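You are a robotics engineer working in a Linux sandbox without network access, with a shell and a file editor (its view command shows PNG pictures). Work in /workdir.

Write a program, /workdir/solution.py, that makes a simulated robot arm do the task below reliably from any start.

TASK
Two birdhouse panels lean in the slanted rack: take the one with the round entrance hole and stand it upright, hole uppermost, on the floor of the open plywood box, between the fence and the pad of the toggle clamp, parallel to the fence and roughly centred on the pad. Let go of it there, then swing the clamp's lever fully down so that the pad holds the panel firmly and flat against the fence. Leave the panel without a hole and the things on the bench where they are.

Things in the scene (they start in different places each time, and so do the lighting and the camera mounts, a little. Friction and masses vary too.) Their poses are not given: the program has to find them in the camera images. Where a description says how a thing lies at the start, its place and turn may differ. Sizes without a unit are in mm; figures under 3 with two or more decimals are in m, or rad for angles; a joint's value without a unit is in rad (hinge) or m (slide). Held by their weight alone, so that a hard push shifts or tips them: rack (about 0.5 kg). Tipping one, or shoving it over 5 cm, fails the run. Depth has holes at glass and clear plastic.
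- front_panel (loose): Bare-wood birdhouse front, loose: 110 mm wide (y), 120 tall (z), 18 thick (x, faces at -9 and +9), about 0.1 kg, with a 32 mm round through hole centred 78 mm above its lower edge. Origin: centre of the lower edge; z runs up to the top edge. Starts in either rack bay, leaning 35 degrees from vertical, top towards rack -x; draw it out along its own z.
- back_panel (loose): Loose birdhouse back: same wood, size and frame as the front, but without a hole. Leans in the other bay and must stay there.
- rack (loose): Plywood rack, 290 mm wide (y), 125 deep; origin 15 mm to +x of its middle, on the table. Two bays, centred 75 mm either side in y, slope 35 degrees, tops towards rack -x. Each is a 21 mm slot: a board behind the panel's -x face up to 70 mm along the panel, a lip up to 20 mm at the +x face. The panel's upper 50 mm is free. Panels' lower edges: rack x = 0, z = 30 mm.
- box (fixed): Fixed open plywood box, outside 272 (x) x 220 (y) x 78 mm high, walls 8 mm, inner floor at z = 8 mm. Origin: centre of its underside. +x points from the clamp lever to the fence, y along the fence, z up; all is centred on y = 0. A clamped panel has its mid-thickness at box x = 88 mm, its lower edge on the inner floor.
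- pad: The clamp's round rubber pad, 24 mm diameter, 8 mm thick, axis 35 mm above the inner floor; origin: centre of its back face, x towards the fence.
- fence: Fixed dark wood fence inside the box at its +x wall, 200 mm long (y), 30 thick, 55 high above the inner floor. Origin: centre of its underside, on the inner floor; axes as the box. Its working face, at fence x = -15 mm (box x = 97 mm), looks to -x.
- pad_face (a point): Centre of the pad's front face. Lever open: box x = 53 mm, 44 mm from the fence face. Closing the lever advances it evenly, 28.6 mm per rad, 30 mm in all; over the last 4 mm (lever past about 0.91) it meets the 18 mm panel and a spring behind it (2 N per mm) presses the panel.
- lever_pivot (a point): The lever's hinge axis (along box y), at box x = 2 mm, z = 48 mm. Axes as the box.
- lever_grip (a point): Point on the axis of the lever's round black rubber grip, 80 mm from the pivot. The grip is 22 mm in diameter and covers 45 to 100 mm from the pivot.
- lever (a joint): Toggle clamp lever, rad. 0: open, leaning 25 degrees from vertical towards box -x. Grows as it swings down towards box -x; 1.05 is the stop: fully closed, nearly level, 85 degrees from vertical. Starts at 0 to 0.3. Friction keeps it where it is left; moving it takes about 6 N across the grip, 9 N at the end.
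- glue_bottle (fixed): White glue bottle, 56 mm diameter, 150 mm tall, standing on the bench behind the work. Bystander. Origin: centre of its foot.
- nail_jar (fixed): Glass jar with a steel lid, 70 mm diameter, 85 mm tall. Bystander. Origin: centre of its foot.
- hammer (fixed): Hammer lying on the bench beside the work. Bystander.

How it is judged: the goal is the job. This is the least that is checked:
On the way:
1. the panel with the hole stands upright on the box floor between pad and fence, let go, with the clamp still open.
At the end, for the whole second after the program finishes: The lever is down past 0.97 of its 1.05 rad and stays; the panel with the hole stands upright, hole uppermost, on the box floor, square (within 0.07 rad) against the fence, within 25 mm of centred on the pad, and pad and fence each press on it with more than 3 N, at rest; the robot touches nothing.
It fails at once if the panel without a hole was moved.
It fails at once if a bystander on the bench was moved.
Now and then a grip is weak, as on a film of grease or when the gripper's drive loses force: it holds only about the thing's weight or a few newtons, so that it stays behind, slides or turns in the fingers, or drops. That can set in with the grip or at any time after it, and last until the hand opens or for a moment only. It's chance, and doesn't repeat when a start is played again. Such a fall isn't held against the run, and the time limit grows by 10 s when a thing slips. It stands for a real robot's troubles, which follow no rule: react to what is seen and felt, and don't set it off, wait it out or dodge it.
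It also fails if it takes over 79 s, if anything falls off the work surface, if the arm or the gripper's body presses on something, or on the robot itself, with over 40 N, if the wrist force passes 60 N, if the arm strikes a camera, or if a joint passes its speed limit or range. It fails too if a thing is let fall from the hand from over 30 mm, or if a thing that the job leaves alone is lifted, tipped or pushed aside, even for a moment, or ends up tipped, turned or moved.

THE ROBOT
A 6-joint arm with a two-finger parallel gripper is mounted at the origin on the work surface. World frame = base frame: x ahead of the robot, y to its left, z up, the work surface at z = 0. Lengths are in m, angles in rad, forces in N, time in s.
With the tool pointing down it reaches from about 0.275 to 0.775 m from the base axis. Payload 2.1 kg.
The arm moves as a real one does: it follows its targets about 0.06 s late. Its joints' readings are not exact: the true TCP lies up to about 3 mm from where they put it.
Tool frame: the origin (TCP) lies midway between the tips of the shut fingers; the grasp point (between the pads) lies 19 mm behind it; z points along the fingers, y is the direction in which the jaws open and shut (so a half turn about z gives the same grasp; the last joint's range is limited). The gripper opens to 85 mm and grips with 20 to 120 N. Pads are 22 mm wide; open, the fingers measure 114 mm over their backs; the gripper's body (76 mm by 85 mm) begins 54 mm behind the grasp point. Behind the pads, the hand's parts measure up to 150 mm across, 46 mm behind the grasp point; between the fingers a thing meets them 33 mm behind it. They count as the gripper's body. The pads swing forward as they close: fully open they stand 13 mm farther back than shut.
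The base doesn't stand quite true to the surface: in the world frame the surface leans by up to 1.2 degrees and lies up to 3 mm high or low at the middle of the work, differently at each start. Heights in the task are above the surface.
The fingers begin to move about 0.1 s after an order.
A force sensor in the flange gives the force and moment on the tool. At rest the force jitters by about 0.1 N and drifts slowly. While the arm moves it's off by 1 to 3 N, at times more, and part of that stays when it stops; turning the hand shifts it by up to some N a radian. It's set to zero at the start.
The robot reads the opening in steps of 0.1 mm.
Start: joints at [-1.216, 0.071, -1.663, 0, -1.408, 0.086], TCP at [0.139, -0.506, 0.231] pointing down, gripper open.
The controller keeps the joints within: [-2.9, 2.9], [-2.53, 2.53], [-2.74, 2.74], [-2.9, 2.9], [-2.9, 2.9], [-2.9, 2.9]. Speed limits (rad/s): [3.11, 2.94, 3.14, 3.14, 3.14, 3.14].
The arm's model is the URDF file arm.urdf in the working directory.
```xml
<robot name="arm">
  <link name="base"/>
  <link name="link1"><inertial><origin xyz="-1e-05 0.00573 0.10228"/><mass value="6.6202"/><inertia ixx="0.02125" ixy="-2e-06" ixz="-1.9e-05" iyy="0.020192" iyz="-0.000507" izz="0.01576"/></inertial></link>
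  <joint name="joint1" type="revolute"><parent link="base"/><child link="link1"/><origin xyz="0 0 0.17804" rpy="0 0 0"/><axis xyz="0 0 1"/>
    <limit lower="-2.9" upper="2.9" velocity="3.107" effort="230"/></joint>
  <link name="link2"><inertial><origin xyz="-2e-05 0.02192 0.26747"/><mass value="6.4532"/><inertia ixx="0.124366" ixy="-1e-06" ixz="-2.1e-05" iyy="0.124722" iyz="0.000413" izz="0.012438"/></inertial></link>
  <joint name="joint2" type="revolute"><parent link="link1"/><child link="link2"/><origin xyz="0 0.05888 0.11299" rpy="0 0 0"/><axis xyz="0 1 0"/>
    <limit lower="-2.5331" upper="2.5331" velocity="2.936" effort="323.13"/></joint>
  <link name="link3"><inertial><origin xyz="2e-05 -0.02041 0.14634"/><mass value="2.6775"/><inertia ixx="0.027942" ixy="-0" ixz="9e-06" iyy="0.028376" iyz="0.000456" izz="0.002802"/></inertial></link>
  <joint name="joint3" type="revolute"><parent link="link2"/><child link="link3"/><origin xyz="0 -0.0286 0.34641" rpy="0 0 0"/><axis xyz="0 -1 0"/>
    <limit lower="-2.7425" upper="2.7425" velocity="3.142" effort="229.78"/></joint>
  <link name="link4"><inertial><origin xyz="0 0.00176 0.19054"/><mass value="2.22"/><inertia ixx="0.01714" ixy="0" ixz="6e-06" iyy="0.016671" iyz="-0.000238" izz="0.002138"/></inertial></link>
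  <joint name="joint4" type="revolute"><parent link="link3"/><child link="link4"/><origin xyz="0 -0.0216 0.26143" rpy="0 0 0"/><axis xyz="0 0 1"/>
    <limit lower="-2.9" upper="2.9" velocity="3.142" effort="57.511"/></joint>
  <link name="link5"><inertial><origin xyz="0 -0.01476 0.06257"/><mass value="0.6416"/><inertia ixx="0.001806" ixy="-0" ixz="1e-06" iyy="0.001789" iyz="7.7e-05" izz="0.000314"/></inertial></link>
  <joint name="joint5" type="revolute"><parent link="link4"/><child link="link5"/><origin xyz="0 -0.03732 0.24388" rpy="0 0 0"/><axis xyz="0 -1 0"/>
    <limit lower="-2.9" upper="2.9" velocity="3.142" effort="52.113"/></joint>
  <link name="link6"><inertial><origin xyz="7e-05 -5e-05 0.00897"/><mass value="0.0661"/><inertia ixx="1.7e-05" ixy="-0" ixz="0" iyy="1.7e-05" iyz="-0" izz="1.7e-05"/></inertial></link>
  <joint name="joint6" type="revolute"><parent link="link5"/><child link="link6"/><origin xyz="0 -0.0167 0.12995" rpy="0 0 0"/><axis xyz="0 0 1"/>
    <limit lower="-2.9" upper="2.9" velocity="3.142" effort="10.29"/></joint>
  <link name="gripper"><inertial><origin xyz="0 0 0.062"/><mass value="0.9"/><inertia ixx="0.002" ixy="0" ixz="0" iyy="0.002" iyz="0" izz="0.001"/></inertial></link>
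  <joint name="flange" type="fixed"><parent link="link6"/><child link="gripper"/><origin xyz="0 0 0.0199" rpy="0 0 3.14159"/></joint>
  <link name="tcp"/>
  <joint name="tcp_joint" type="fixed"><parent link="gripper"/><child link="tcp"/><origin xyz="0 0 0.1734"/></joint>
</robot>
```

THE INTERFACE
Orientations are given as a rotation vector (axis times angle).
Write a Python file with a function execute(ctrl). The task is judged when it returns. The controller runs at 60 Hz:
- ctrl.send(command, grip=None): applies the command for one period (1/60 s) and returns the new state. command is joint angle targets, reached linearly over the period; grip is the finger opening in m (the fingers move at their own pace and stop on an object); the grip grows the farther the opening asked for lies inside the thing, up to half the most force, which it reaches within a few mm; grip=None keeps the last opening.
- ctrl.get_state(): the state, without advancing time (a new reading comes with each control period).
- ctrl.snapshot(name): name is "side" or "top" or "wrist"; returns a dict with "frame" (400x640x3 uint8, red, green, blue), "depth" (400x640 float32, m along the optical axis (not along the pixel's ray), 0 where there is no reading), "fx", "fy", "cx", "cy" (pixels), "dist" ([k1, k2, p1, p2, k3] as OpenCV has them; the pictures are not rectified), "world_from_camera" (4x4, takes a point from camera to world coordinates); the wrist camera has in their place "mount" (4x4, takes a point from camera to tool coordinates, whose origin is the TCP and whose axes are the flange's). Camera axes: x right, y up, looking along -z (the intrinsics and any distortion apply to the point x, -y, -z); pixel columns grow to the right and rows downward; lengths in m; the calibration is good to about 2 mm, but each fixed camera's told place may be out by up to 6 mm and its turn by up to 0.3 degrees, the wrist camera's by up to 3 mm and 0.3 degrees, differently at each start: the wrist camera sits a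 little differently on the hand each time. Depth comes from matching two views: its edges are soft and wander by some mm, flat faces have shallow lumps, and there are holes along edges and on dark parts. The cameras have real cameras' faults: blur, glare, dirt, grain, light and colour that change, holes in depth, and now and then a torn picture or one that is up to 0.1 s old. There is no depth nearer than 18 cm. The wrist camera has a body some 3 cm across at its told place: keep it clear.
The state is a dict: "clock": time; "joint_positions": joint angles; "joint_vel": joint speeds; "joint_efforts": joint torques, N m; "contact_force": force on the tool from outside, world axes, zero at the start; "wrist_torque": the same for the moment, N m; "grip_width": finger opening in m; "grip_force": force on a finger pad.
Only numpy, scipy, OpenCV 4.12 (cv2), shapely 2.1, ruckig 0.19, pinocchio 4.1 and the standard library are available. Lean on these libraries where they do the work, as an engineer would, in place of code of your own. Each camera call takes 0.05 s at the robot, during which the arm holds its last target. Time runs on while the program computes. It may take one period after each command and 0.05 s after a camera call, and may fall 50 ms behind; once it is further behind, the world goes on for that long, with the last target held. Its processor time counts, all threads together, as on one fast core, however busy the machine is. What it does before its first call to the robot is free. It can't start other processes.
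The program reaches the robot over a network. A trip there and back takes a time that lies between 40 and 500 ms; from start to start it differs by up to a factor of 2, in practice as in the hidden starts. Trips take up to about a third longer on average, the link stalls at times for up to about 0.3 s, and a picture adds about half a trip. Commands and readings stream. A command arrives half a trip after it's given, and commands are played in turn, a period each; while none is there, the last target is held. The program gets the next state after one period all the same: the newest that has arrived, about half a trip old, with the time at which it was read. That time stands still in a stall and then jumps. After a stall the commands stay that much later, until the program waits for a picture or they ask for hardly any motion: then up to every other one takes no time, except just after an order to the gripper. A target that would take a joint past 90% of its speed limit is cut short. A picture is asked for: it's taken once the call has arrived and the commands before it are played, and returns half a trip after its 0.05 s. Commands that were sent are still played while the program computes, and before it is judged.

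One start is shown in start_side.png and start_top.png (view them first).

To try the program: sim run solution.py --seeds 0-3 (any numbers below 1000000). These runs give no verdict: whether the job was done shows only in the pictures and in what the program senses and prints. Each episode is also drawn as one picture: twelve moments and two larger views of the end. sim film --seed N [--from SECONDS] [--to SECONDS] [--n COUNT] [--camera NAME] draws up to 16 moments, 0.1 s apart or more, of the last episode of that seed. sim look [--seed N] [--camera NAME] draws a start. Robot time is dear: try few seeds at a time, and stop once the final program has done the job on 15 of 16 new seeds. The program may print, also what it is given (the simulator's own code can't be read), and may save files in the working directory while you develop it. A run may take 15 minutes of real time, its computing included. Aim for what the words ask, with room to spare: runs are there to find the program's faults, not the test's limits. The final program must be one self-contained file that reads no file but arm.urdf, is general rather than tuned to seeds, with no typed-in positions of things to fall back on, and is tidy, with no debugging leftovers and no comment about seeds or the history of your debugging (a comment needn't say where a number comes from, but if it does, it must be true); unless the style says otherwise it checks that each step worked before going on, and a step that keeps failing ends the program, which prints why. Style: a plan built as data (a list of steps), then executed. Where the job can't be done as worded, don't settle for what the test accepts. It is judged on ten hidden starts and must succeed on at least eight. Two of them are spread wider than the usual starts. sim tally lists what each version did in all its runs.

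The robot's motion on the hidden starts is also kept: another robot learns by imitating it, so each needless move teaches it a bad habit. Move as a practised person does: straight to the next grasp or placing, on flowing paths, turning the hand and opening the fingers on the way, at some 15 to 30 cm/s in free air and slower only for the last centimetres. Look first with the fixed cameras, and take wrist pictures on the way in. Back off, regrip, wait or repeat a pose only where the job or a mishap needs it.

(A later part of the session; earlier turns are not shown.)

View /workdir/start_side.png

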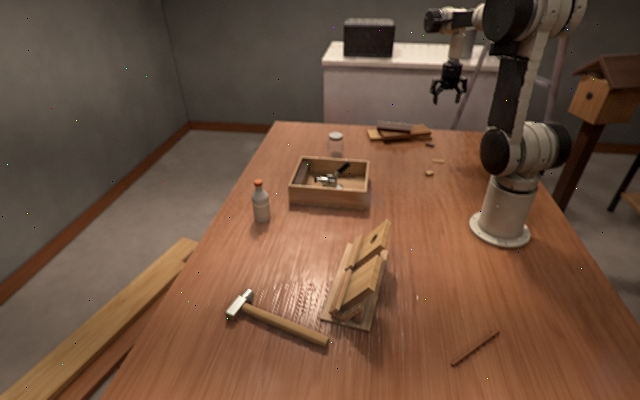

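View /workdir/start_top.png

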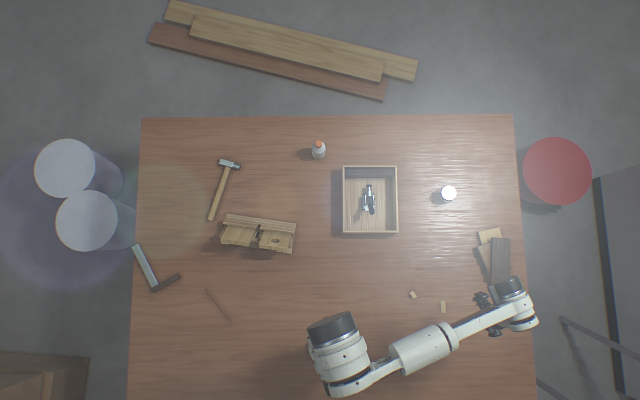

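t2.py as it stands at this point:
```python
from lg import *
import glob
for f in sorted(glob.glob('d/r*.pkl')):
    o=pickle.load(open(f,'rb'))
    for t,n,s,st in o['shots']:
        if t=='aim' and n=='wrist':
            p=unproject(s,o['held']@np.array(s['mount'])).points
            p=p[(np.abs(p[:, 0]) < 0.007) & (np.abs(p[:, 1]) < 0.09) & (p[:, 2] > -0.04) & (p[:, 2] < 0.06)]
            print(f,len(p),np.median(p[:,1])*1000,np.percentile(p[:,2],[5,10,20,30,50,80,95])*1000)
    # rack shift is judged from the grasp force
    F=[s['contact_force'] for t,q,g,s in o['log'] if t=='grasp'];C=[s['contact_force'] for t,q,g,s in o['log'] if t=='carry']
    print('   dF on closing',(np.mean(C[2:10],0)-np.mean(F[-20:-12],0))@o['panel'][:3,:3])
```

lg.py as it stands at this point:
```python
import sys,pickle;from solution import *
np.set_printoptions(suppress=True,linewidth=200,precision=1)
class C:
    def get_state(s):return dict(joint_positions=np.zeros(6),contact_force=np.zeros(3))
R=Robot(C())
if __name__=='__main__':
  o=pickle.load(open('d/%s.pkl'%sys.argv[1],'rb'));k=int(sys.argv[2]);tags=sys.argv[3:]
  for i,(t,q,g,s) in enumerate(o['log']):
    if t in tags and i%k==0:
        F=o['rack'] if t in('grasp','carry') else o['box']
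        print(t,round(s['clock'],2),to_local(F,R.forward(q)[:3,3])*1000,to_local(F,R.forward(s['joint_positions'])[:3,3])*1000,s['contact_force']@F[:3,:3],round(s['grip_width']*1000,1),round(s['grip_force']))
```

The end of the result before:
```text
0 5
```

```bash
cd /workdir; cat > inj.txt <<'E'

def inject(c,J):
    send=c.c.send; S={'n':0,'done':False}
    class W:
        def get_state(s): return raw.get_state()
        def snapshot(s,n): return raw.snapshot(n)
        def send(s,q,g=None):
            if MODE=='stay' and not S['done']:
                if c.tag=='grasp' and g==SQUEEZE: g=.0183
                if c.tag=='carry':
                    S['n']+=1
                    if S['n']>42: g=SQUEEZE;S['done']=True
            if MODE in('drop_rack','drop_hover','drop_down','drop_late') and not S['done']:
                tag,n={'drop_rack':('carry',42),'drop_hover':('aim',1),'drop_down':('set down',5),'drop_late':('carry',0)}[MODE]
                if c.tag==tag and (MODE!='drop_late' or np.linalg.norm(to_local(J['j'].box@SLOT,J['j'].robot.forward(q)[:3,3])[:2])<.035) or S['n']: S['n']+=1
                if S['n']==n+1: g=.0195
                if S['n']==n+14: g=SQUEEZE;S['done']=True
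            return raw.send(q,g)
    raw=c.c; c.c=W()
    if MODE in('slide','turn','turn2'):
        for i,st in enumerate(PLAN):
            if st.name=='grasp':
                def f(job,a=st.action):
                    P=job.panel
                    if not S['done']:
                        job.panel=P@{'slide':pose((0,0,.018)),'turn':pose((0,0,.106),(.25,0,0))@pose((0,0,-.099)),'turn2':pose((0,0,.106),(-.25,0,0))@pose((0,0,-.099))}[MODE]
                    a(job)
                    if not S['done']: print('true held',((inv(P)@job.panel@job.held)[:3,3]*1000).round())
                    S['done']=True
                PLAN[i]=st._replace(action=f)
E
i=8; for m in stay drop_rack slide turn turn2 drop_hover drop_down drop_late; do (cat solution.py hook.txt inj.txt; echo "MODE='$m'") > dev_$m.py; echo "== $m"; sim run dev_$m.py --seeds $i | cut -c1-900; i=$((i+1)); done
```

```text
== stay
seed 8: ran (20.01 s, 0.35 s of it while the program computed)
  peaks (forces smoothed over 0.04 s; joint_speed as a share of its limit): {'wrist_N': 29.32, 'joint_speed': 0.52}
  printed:
    Clamped: lever 1.07 rad, panel +0 mm off the pad, tilt 0.005 rad
    survey@0.0 choose panel@0.0 grasp@4.3 carry@6.6 aim@9.5 set down@9.8 let go@12.3 check standing@13.9 close clamp@14.2 check clamped@18.1
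    tm 0.01 (0.48 0.15 -24) | tm 0.27 (0.51 -0.17 12) | fing -1.6 | rack 0.4/5353 | hole 0.86 | hole -0.92 | front 0.4/2296 | box 0.6/5849 | hangs True | touched z=86.6 | box 0.5/8408 | stand 0.4/1147 | inbox [85.4  0.   8.2] | touched z=64.6 | box 0.5/3842 | stand 0.4/2892 | inbox [88.   0.   8.5]
    grip min 2
    r13524_12276
seed 8 drawn, picture: /workdir/pics/film_19_8.png
1 run
== drop_rack
seed 9: ran (19.92 s, 0.38 s of it while the program computed)
  peaks (forces smoothed over 0.04 s; joint_speed as a share of its limit): {'wrist_N': 30.13, 'joint_speed': 0.54}
  printed:
    Clamped: lever 1.07 rad, panel -2 mm off the pad, tilt 0.007 rad
    survey@0.0 choose panel@0.0 grasp@4.0 carry@6.3 aim@10.0 set down@10.4 let go@11.7 check standing@13.2 close clamp@13.7 check clamped@17.9
    tm 0.05 (0.66 -0.29 -12) | tm 0.21 (0.48 0.36 6) | fing 0.8 | rack 0.5/6240 | hole -0.89 | hole 0.81 | front 0.4/3585 | box 0.6/5816 | hangs True | touched z=96.2 | box 0.6/8304 | stand 0.4/1151 | inbox [85.1 -1.8  8. ] | touched z=62.9 | box 0.5/3716 | stand 0.4/2849 | inbox [87.6 -2.2  8.5]
    grip min 0
    r13540_13129
seed 9 drawn, picture: /workdir/pics/film_20_9.png
1 run
== slide
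seed 10: stopped at 11.89 s: the force at the wrist passed 60 N (11.89 s, 0.22 s of it while the program computed)
  peaks (forces smoothed over 0.04 s; joint_speed as a share of its limit): {'wrist_N': 60.35, 'joint_speed': 0.51}
  printed:
    true held [ 0.  0. 98.]
    survey@0.0 choose panel@0.0 grasp@4.3 carry@6.7 aim@10.0 set down@10.6
    tm 0.02 (0.50 0.11 -12) | tm 0.26 (0.51 -0.25 -12) | fing -2.4 | rack 0.4/5348 | hole -0.88 | hole 0.89 | front 0.4/3270 | box 0.5/5782 | hangs True | blocked z=102.7
    grip min 21
    r13551_13980
seed 10 drawn, picture: /workdir/pics/film_21_10.png
1 run
== turn
seed 11: ran (23.42 s, 0.46 s of it while the program computed)
  peaks (forces smoothed over 0.04 s; joint_speed as a share of its limit): {'wrist_N': 32.63, 'joint_speed': 0.5}
  printed:
    true held [-0.  5. 88.]
    Clamped: lever 1.08 rad, panel -1 mm off the pad, tilt 0.007 rad
    survey@0.0 choose panel@0.0 grasp@4.8 carry@7.1 aim@11.0 set down@11.3 let go@15.7 check standing@17.3 close clamp@17.8 check clamped@21.6
    tm 0.01 (0.44 0.34 0) | tm 0.29 (0.45 -0.16 -12) | fing 0.6 | rack 0.4/5195 | hole -0.85 | hole 0.90 | front 0.4/3302 | box 0.6/5667 | hangs False | held [ 0.  2. 96.] 0.26 | touched z=94.6 | box 0.6/8544 | stand 0.4/1237 | inbox [87.  -0.8  8.4] | touched z=66.0 | box 0.6/3860 | stand 0.4/2894 | inbox [88.3 -0.9  8.8]
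    grip min 59
    r13569_14730
seed 11 drawn, picture: /workdir/pics/film_22_11.png
1 run
== turn2
seed 12: ran (22.87 s, 0.46 s of it while the program computed)
  peaks (forces smoothed over 0.04 s; joint_speed as a share of its limit): {'wrist_N': 31.89, 'joint_speed': 0.41}
  printed:
    true held [ 0. -5. 88.]
    Clamped: lever 1.07 rad, panel -2 mm off the pad, tilt 0.003 rad
    survey@0.0 choose panel@0.0 grasp@4.1 carry@6.4 aim@10.3 set down@10.8 let go@14.3 check standing@15.9 close clamp@16.5 check clamped@20.9
    tm 0.03 (0.47 -0.25 -12) | tm 0.27 (0.43 0.31 -6) | fing -0.4 | rack 0.5/5325 | hole 0.84 | hole -0.92 | front 0.4/2243 | box 0.6/5759 | hangs False | held [ 0. -8. 88.] -0.25 | touched z=94.8 | box 0.5/8431 | stand 0.4/1145 | inbox [85.  -2.3  7.9] | touched z=61.7 | box 0.5/3685 | stand 0.4/2765 | inbox [87.5 -2.4  7.9]
    grip min 61
    r13586_15631
seed 12 drawn, picture: /workdir/pics/film_23_12.png
1 run
== drop_hover
seed 13: ran (26.66 s, 0.59 s of it while the program computed)
  peaks (forces smoothed over 0.04 s; joint_speed as a share of its limit): {'wrist_N': 28.09, 'joint_speed': 0.47}
  printed:
    Step 'set down' failed: the panel slipped out of the fingers.
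    Clamped: lever 1.08 rad, panel +1 mm off the pad, tilt 0.008 rad
    survey@0.0 choose panel@0.0 grasp@3.3 carry@5.6 aim@8.8 set down@9.3 find panel again@9.8 grasp@11.0 carry@13.4 aim@14.7 set down@15.2 let go@18.5 check standing@20.0 close clamp@20.4 check clamped@24.9
    tm 0.04 (0.59 -0.17 -36) | tm 0.24 (0.59 0.20 -6) | fing 1.2 | rack 0.5/5405 | hole 0.88 | hole -0.92 | front 0.4/2262 | box 0.5/5719 | hangs True | blocked z=180.9 | box 0.5/4240 | hole -0.86 | hole 0.49 | hole 0.49 | box 0.5/5726 | held [ 0. -4. 83.] 0.02 | touched z=89.3 | box 0.5/8329 | stand 0.4/1161 | inbox [84.4  0.2  8.1] | touched z=63.7 | box 0.5/3787 | stand 0.4/2915 | inbox [88.3  0.5  8.3]
    grip min 0
    r13609_16536
seed 13 drawn, picture: /workdir/pics/film_24_13.png
1 run
== drop_down
seed 14: stopped at 10.42 s: the force at the wrist passed 60 N (10.42 s, 0.21 s of it while the program computed)
  peaks (forces smoothed over 0.04 s; joint_speed as a share of its limit): {'wrist_N': 60.37, 'joint_speed': 0.38}
  printed:
    survey@0.0 choose panel@0.0 grasp@3.5 carry@5.7 aim@9.1 set down@9.6
    tm 0.02 (0.54 -0.15 -6) | tm 0.23 (0.52 0.22 12) | fing -0.0 | rack 0.4/4833 | hole 0.89 | hole -0.88 | front 0.4/3232 | box 0.5/4877 | hangs True | blocked z=151.8
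    grip min 0
    r13621_17554
seed 14 drawn, picture: /workdir/pics/film_25_14.png
1 run
== drop_late
seed 15: ran (15.74 s, 0.59 s of it while the program computed)
  peaks (forces smoothed over 0.04 s; joint_speed as a share of its limit): {'wrist_N': 1.62, 'joint_speed': 0.48}
  printed:
    Step 'aim' failed: the panel slipped out of the fingers.
    Step 'find panel again' failed: the panel has not landed on its lower edge in its bay or at the fence.
    Step 'find panel again' failed: the panel has not landed on its lower edge in its bay or at the fence.
    Step 'find panel again' failed: the panel has not landed on its lower edge in its bay or at the fence.
    Giving up: 'find panel again' has failed 3 times.
    survey@0.0 choose panel@0.0 grasp@4.2 carry@6.4 aim@9.9 find panel again@10.8 find panel again@12.1 find panel again@13.3
    tm 0.02 (0.50 0.16 -24) | tm 0.23 (0.50 -0.24 -12) | fing -3.1 | rack 0.4/5754 | hole -0.89 | hole 0.91 | front 0.4/3502 | box 0.5/7058 | hole 0.00 | hole 0.00 | hole 0.00 | hole 0.00 | box 0.5/7609 | hole 0.00 | hole 0.00 | hole 0.00 | hole 0.00 | box 0.5/7471 | hole 0.00 | hole 0.00 | hole 0.00 | hole 0.00
    grip min 0
    r13636_18304
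seed 15 drawn, picture: /workdir/pics/film_26_15.png
1 run
```

```bash
cd /workdir; python3 t2.py | grep -v dF; python3 lg.py r13621_17554 3 "set down"; python3 lg.py r13551_13980 4 "set down" | tail -14; cat > t5.py <<'E'
from lg import *
r=[]
for n,tag in(('r13551_13980','aim'),('r13540_13129','aim'),('r13524_12276','aim'),('r13609_16536','find panel again'),('r13636_18304','find panel again'),('r13636_18304','aim')):
    o=pickle.load(open('d/%s.pkl'%n,'rb'));s=[x[2] for x in o['shots'] if x[0]==tag][0]
    h=cv2.applyColorMap(np.clip((s['depth']-.17)/.2*255,0,255).astype(np.uint8),cv2.COLORMAP_TURBO);h[s['depth']==0]=0
    if len(r)<3: r.append(np.vstack([cv2.resize(x[100:200,240:400],None,fx=4,fy=4,interpolation=0) for x in(s['frame'][...,::-1],h)]))
    else: r.append(np.vstack([s['frame'][...,::-1],h]))
cv2.imwrite('a.png',np.vstack([np.hstack(r[:3]),np.hstack(r[3:])]))
E
python3 t5.py
```

View /workdir/a.png

```text
d/r13231_7337.pkl 139 55.76747905508944 [ 2.1  6.6 14.1 16.5 24.7 35.8 38.5]
d/r13231_7338.pkl 141 55.96345277619304 [ 6.4  7.2 13.3 16.7 22.5 32.7 36.5]
d/r13232_7340.pkl 180 56.45429086278441 [-15.1  -0.4  10.7  16.2  25.8  36.4  39.9]
d/r13233_7336.pkl 143 56.559183607068405 [ 7.  10.3 12.5 17.2 25.1 33.3 36.7]
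d/r13247_8302.pkl 142 55.46847890940511 [-4.2  4.6 10.6 16.6 23.8 34.  36.8]
d/r13248_8299.pkl 144 -52.15026964748113 [-9.5 -1.8  9.2 14.7 22.3 34.1 39.3]
d/r13524_12276.pkl 165 55.75644940553614 [-5.5  1.4 12.7 18.4 26.6 35.7 39. ]
d/r13540_13129.pkl 139 52.741248459921785 [-7.7 -1.1  4.   9.4 19.3 29.  34.1]
d/r13551_13980.pkl 178 55.14087802586438 [-18.2  -7.8   0.4   7.8  19.6  35.6  39. ]
set down 9.62 [ 85.4   7.5 184. ] [ 85.4   7.3 184.5] [-0.8 -0.1 -0.7] 17.4 58
set down 9.68 [ 85.4   7.5 184. ] [ 85.5   7.3 184.5] [-0.1  0.2 -0.7] 17.4 58
set down 9.72 [ 85.2   7.3 183.3] [ 85.5   7.3 184.5] [-0.4  0.1 -0.5] 17.4 58
set down 9.78 [ 84.7   6.5 181.2] [ 85.5   7.3 184.6] [-0.7  0.2 -0.6] 17.4 58
set down 9.81 [ 83.7   5.1 177. ] [ 85.5   7.3 184.6] [-0.6  0.  -0.6] 17.4 58
set down 9.85 [ 82.4   3.2 171.2] [ 85.5   7.3 184.6] [-0.2  0.1 -0.8] 17.4 58
set down 9.93 [ 81.3   1.5 164.3] [ 85.8   7.3 184.5] [-0.9  0.5 -0.3] 17.4 58
set down 9.97 [ 80.6   0.5 157.1] [ 86.    7.1 183.6] [ 0.   0.5 -0. ] 17.9 18
set down 10.02 [ 80.5   0.1 149.7] [ 85.5   6.3 180.5] [ 0.6 -0.  -0.1] 19.4 0
set down 10.07 [ 80.6   0.  142.2] [ 84.1   4.7 175.2] [ 0.6 -0.4 -0.6] 19.6 0
set down 10.12 [ 80.8   0.  134.9] [ 82.4   2.7 169. ] [ 0.  -1.   1.3] 19.6 0
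set down 10.16 [ 81.    0.  128.3] [ 81.3   1.2 163.3] [ 0.1  0.5 -0. ] 19.6 0
set down 10.21 [ 81.3   0.  122.7] [ 80.5   0.  156.5] [-1.1  0.4  0.3] 17.0 0
set down 10.28 [ 81.2  -0.1 131.3] [ 80.9  -1.6 147.5] [ -0.2 -17.6  24.9] 10.2 16
set down 10.32 [ 80.7  -0.3 146.7] [ 82.5  -5.1 142.1] [  0.3 -33.3  32.4] 10.0 24
set down 10.88 [ 79.4   3.1 170. ] [ 78.5   7.2 181.6] [ 2.7 -0.9 -0.9] 17.6 21
set down 10.94 [ 80.    1.  160.9] [ 78.6   7.2 181.3] [ 2.7 -0.5 -0.4] 17.6 21
set down 11.01 [ 80.4   0.1 151. ] [ 79.3   6.6 180.3] [ 3.  -0.2 -0.8] 17.6 21
set down 11.07 [ 80.6  -0.  141.1] [ 80.1   5.3 177.4] [ 2.6 -0.8 -0.6] 17.6 21
set down 11.13 [ 80.9  -0.  131.6] [ 80.8   2.8 169.9] [ 4.8 -0.7  1.7] 17.6 21
set down 11.21 [ 81.2  -0.  123.6] [ 80.6   0.2 157.7] [ 3.2 -0.9 -1.2] 17.6 21
set down 11.28 [ 81.7  -0.  117.7] [ 80.3  -0.6 146.3] [ 3.2 -1.4 -0.4] 17.6 21
set down 11.34 [ 82.2  -0.  112.8] [ 80.2  -0.6 136. ] [ 3.  -1.1  0.3] 17.6 21
set down 11.4 [ 82.7  -0.  108.2] [ 80.3  -0.6 128. ] [ 3.4 -0.8 -0.6] 17.6 21
set down 11.47 [ 83.2  -0.  103.6] [ 80.7  -0.5 119.9] [ 3.1 -0.6 -1.2] 17.6 21
set down 11.52 [83.6 -0.  99.5] [ 81.1  -0.4 116.5] [ 3.2 -1.3 -1.3] 17.6 21
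set down 11.6 [83.9 -0.  96.6] [ 82.2  -0.3 111.3] [ 3.6 -1.  -0.1] 17.6 21
set down 11.68 [84.  -0.  95.3] [ 83.1  -0.3 106.7] [ 2.9 -1.1 -0.6] 17.6 21
set down 11.74 [84.  -0.  94.6] [ 83.7  -0.3 102.7] [-9.9  4.1 60.3] 17.1 58
numpy/_core/fromnumeric.py:3860: RuntimeWarning: Mean of empty slice.
  return _methods._mean(a, axis=axis, dtype=dtype,
numpy/_core/_methods.py:144: RuntimeWarning: invalid value encountered in scalar divide
  ret = ret.dtype.type(ret / rcount)
Traceback (most recent call last):
  File "/workdir/t2.py", line 9, in <module>
    print(f,len(p),np.median(p[:,1])*1000,np.percentile(p[:,2],[5,10,20,30,50,80,95])*1000)
                                          ~~~~~~~~~~~~~^^^^^^^^^^^^^^^^^^^^^^^^^^^^^^
IndexError: index -1 is out of bounds for axis 0 with size 0
```

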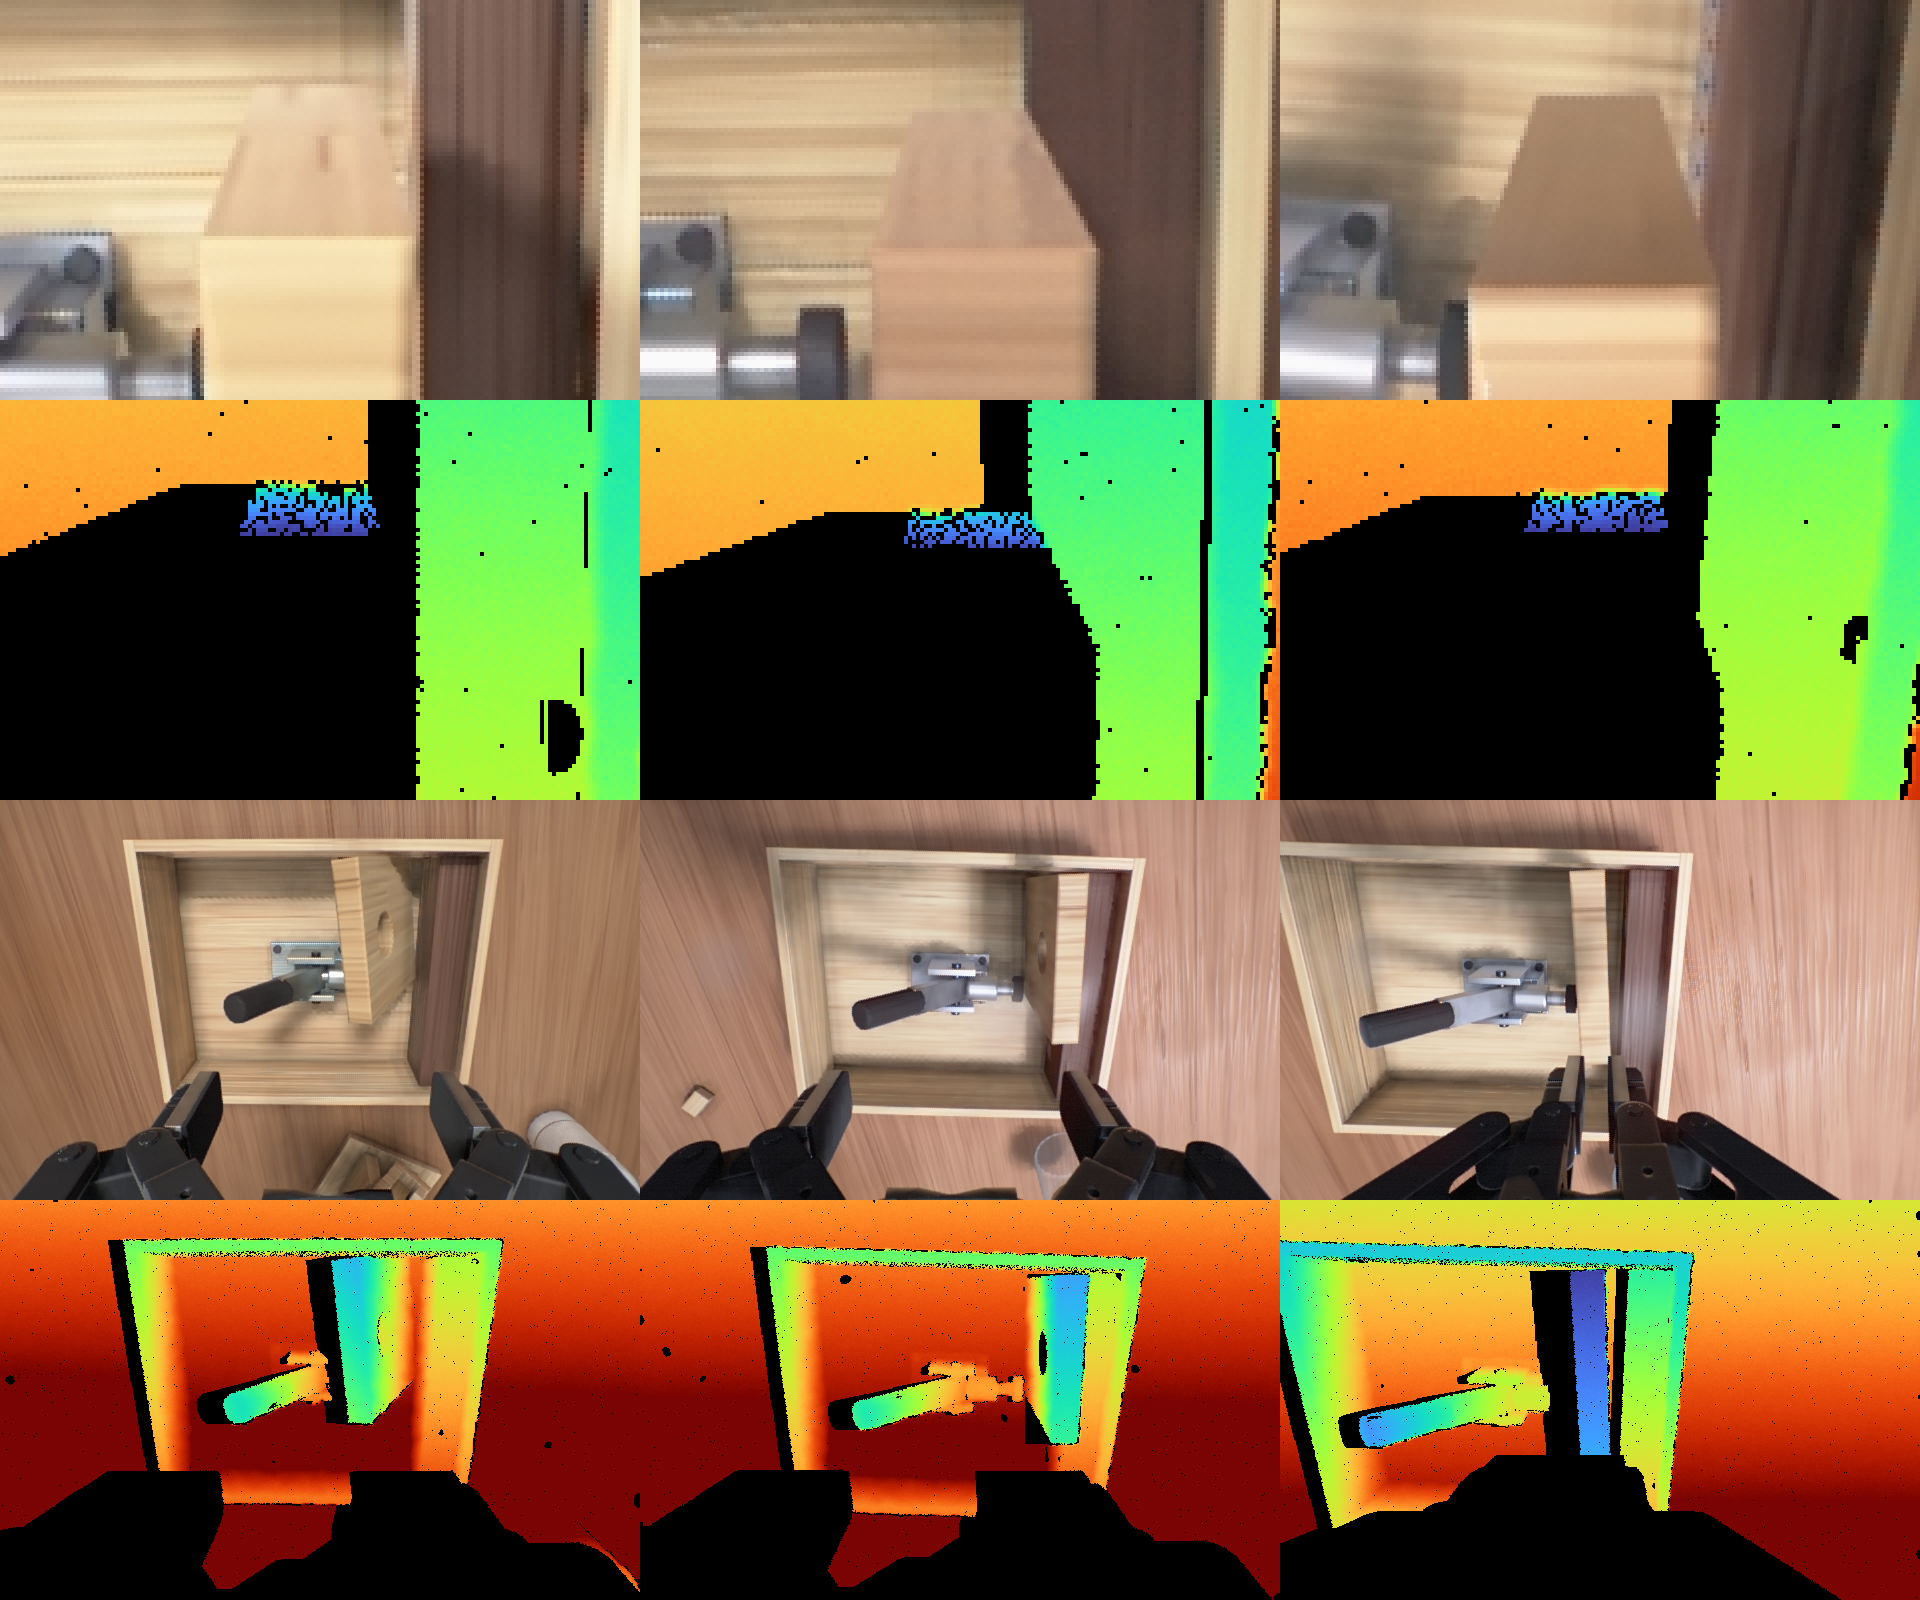

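```bash
cd /workdir; (cat solution.py; cat <<'E'
def probe(job):
    r=job.robot
    for g in(.015,.016,.0165,.017,.0173,.0176,.018):
        r.wait_for(lambda:False,.6,g);print(g,r.state['grip_width'],r.state['grip_force'])
PLAN[3]=Step('carry',probe,None,None,1)
E
) > dev2.py; sim run dev2.py --seeds 3; python3 - <<'E'
import pickle,glob,numpy as np
for f in sorted(glob.glob('/workdir/d/r*.pkl')):
    o=pickle.load(open(f,'rb'));w=np.array([(s['grip_width']*1000,s['grip_force']) for t,q,g,s in o['log'] if t in('carry','aim','set down')]);print(f[-16:],np.percentile(w,[0,10,50,100],axis=0).T.round(1).tolist())
E
```

```text
seed 3: ran (10.99 s, 0.11 s of it while the program computed)
  peaks (forces smoothed over 0.04 s; joint_speed as a share of its limit): {'wrist_N': 6.24, 'joint_speed': 0.47}
  printed:
    0.015 0.017365000000000002 58.489134069532156
    0.016 0.017365000000000002 58.842454673722386
    0.0165 0.017825 13.771692706213798
    0.017 0.01794 4.305669458844932
    0.0173 0.017825 21.94069262885023
    0.0176 0.017825 21.94193260918837
    0.018 0.018055 0.512678285012953
seed 3 drawn, picture: /workdir/pics/film_27_3.png
1 run
/r13231_7337.pkl [[17.4, 17.4, 17.4, 17.4], [58.5, 58.5, 58.5, 59.9]]
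/r13231_7338.pkl [[17.4, 17.4, 17.4, 17.4], [58.4, 58.5, 58.5, 59.1]]
/r13232_7340.pkl [[17.4, 17.4, 17.4, 17.4], [59.4, 59.4, 59.4, 60.0]]
/r13233_7336.pkl [[17.4, 17.4, 17.4, 17.5], [38.3, 58.5, 58.6, 59.3]]
/r13247_8302.pkl [[17.4, 17.4, 17.4, 17.4], [58.6, 58.6, 58.7, 59.7]]
/r13248_8299.pkl [[17.4, 17.4, 17.4, 17.4], [58.3, 58.3, 58.4, 59.0]]
r13524_12276.pkl [[17.4, 17.4, 17.4, 18.4], [2.0, 2.0, 58.3, 59.1]]
r13540_13129.pkl [[17.1, 17.1, 17.1, 19.6], [0.5, 59.2, 61.6, 63.6]]
r13551_13980.pkl [[16.9, 16.9, 16.9, 17.6], [20.6, 20.6, 60.9, 64.2]]
r13569_14730.pkl [[17.4, 17.4, 17.4, 17.4], [58.8, 58.8, 58.9, 59.4]]
r13586_15631.pkl [[17.1, 17.1, 17.1, 17.1], [60.9, 60.9, 60.9, 61.9]]
r13609_16536.pkl [[10.0, 17.4, 17.4, 19.6], [0.0, 58.0, 58.1, 59.1]]
r13621_17554.pkl [[10.0, 17.4, 17.4, 19.6], [0.0, 58.3, 58.3, 58.5]]
r13636_18304.pkl [[10.7, 17.4, 17.4, 19.6], [0.0, 60.8, 60.9, 60.9]]
```

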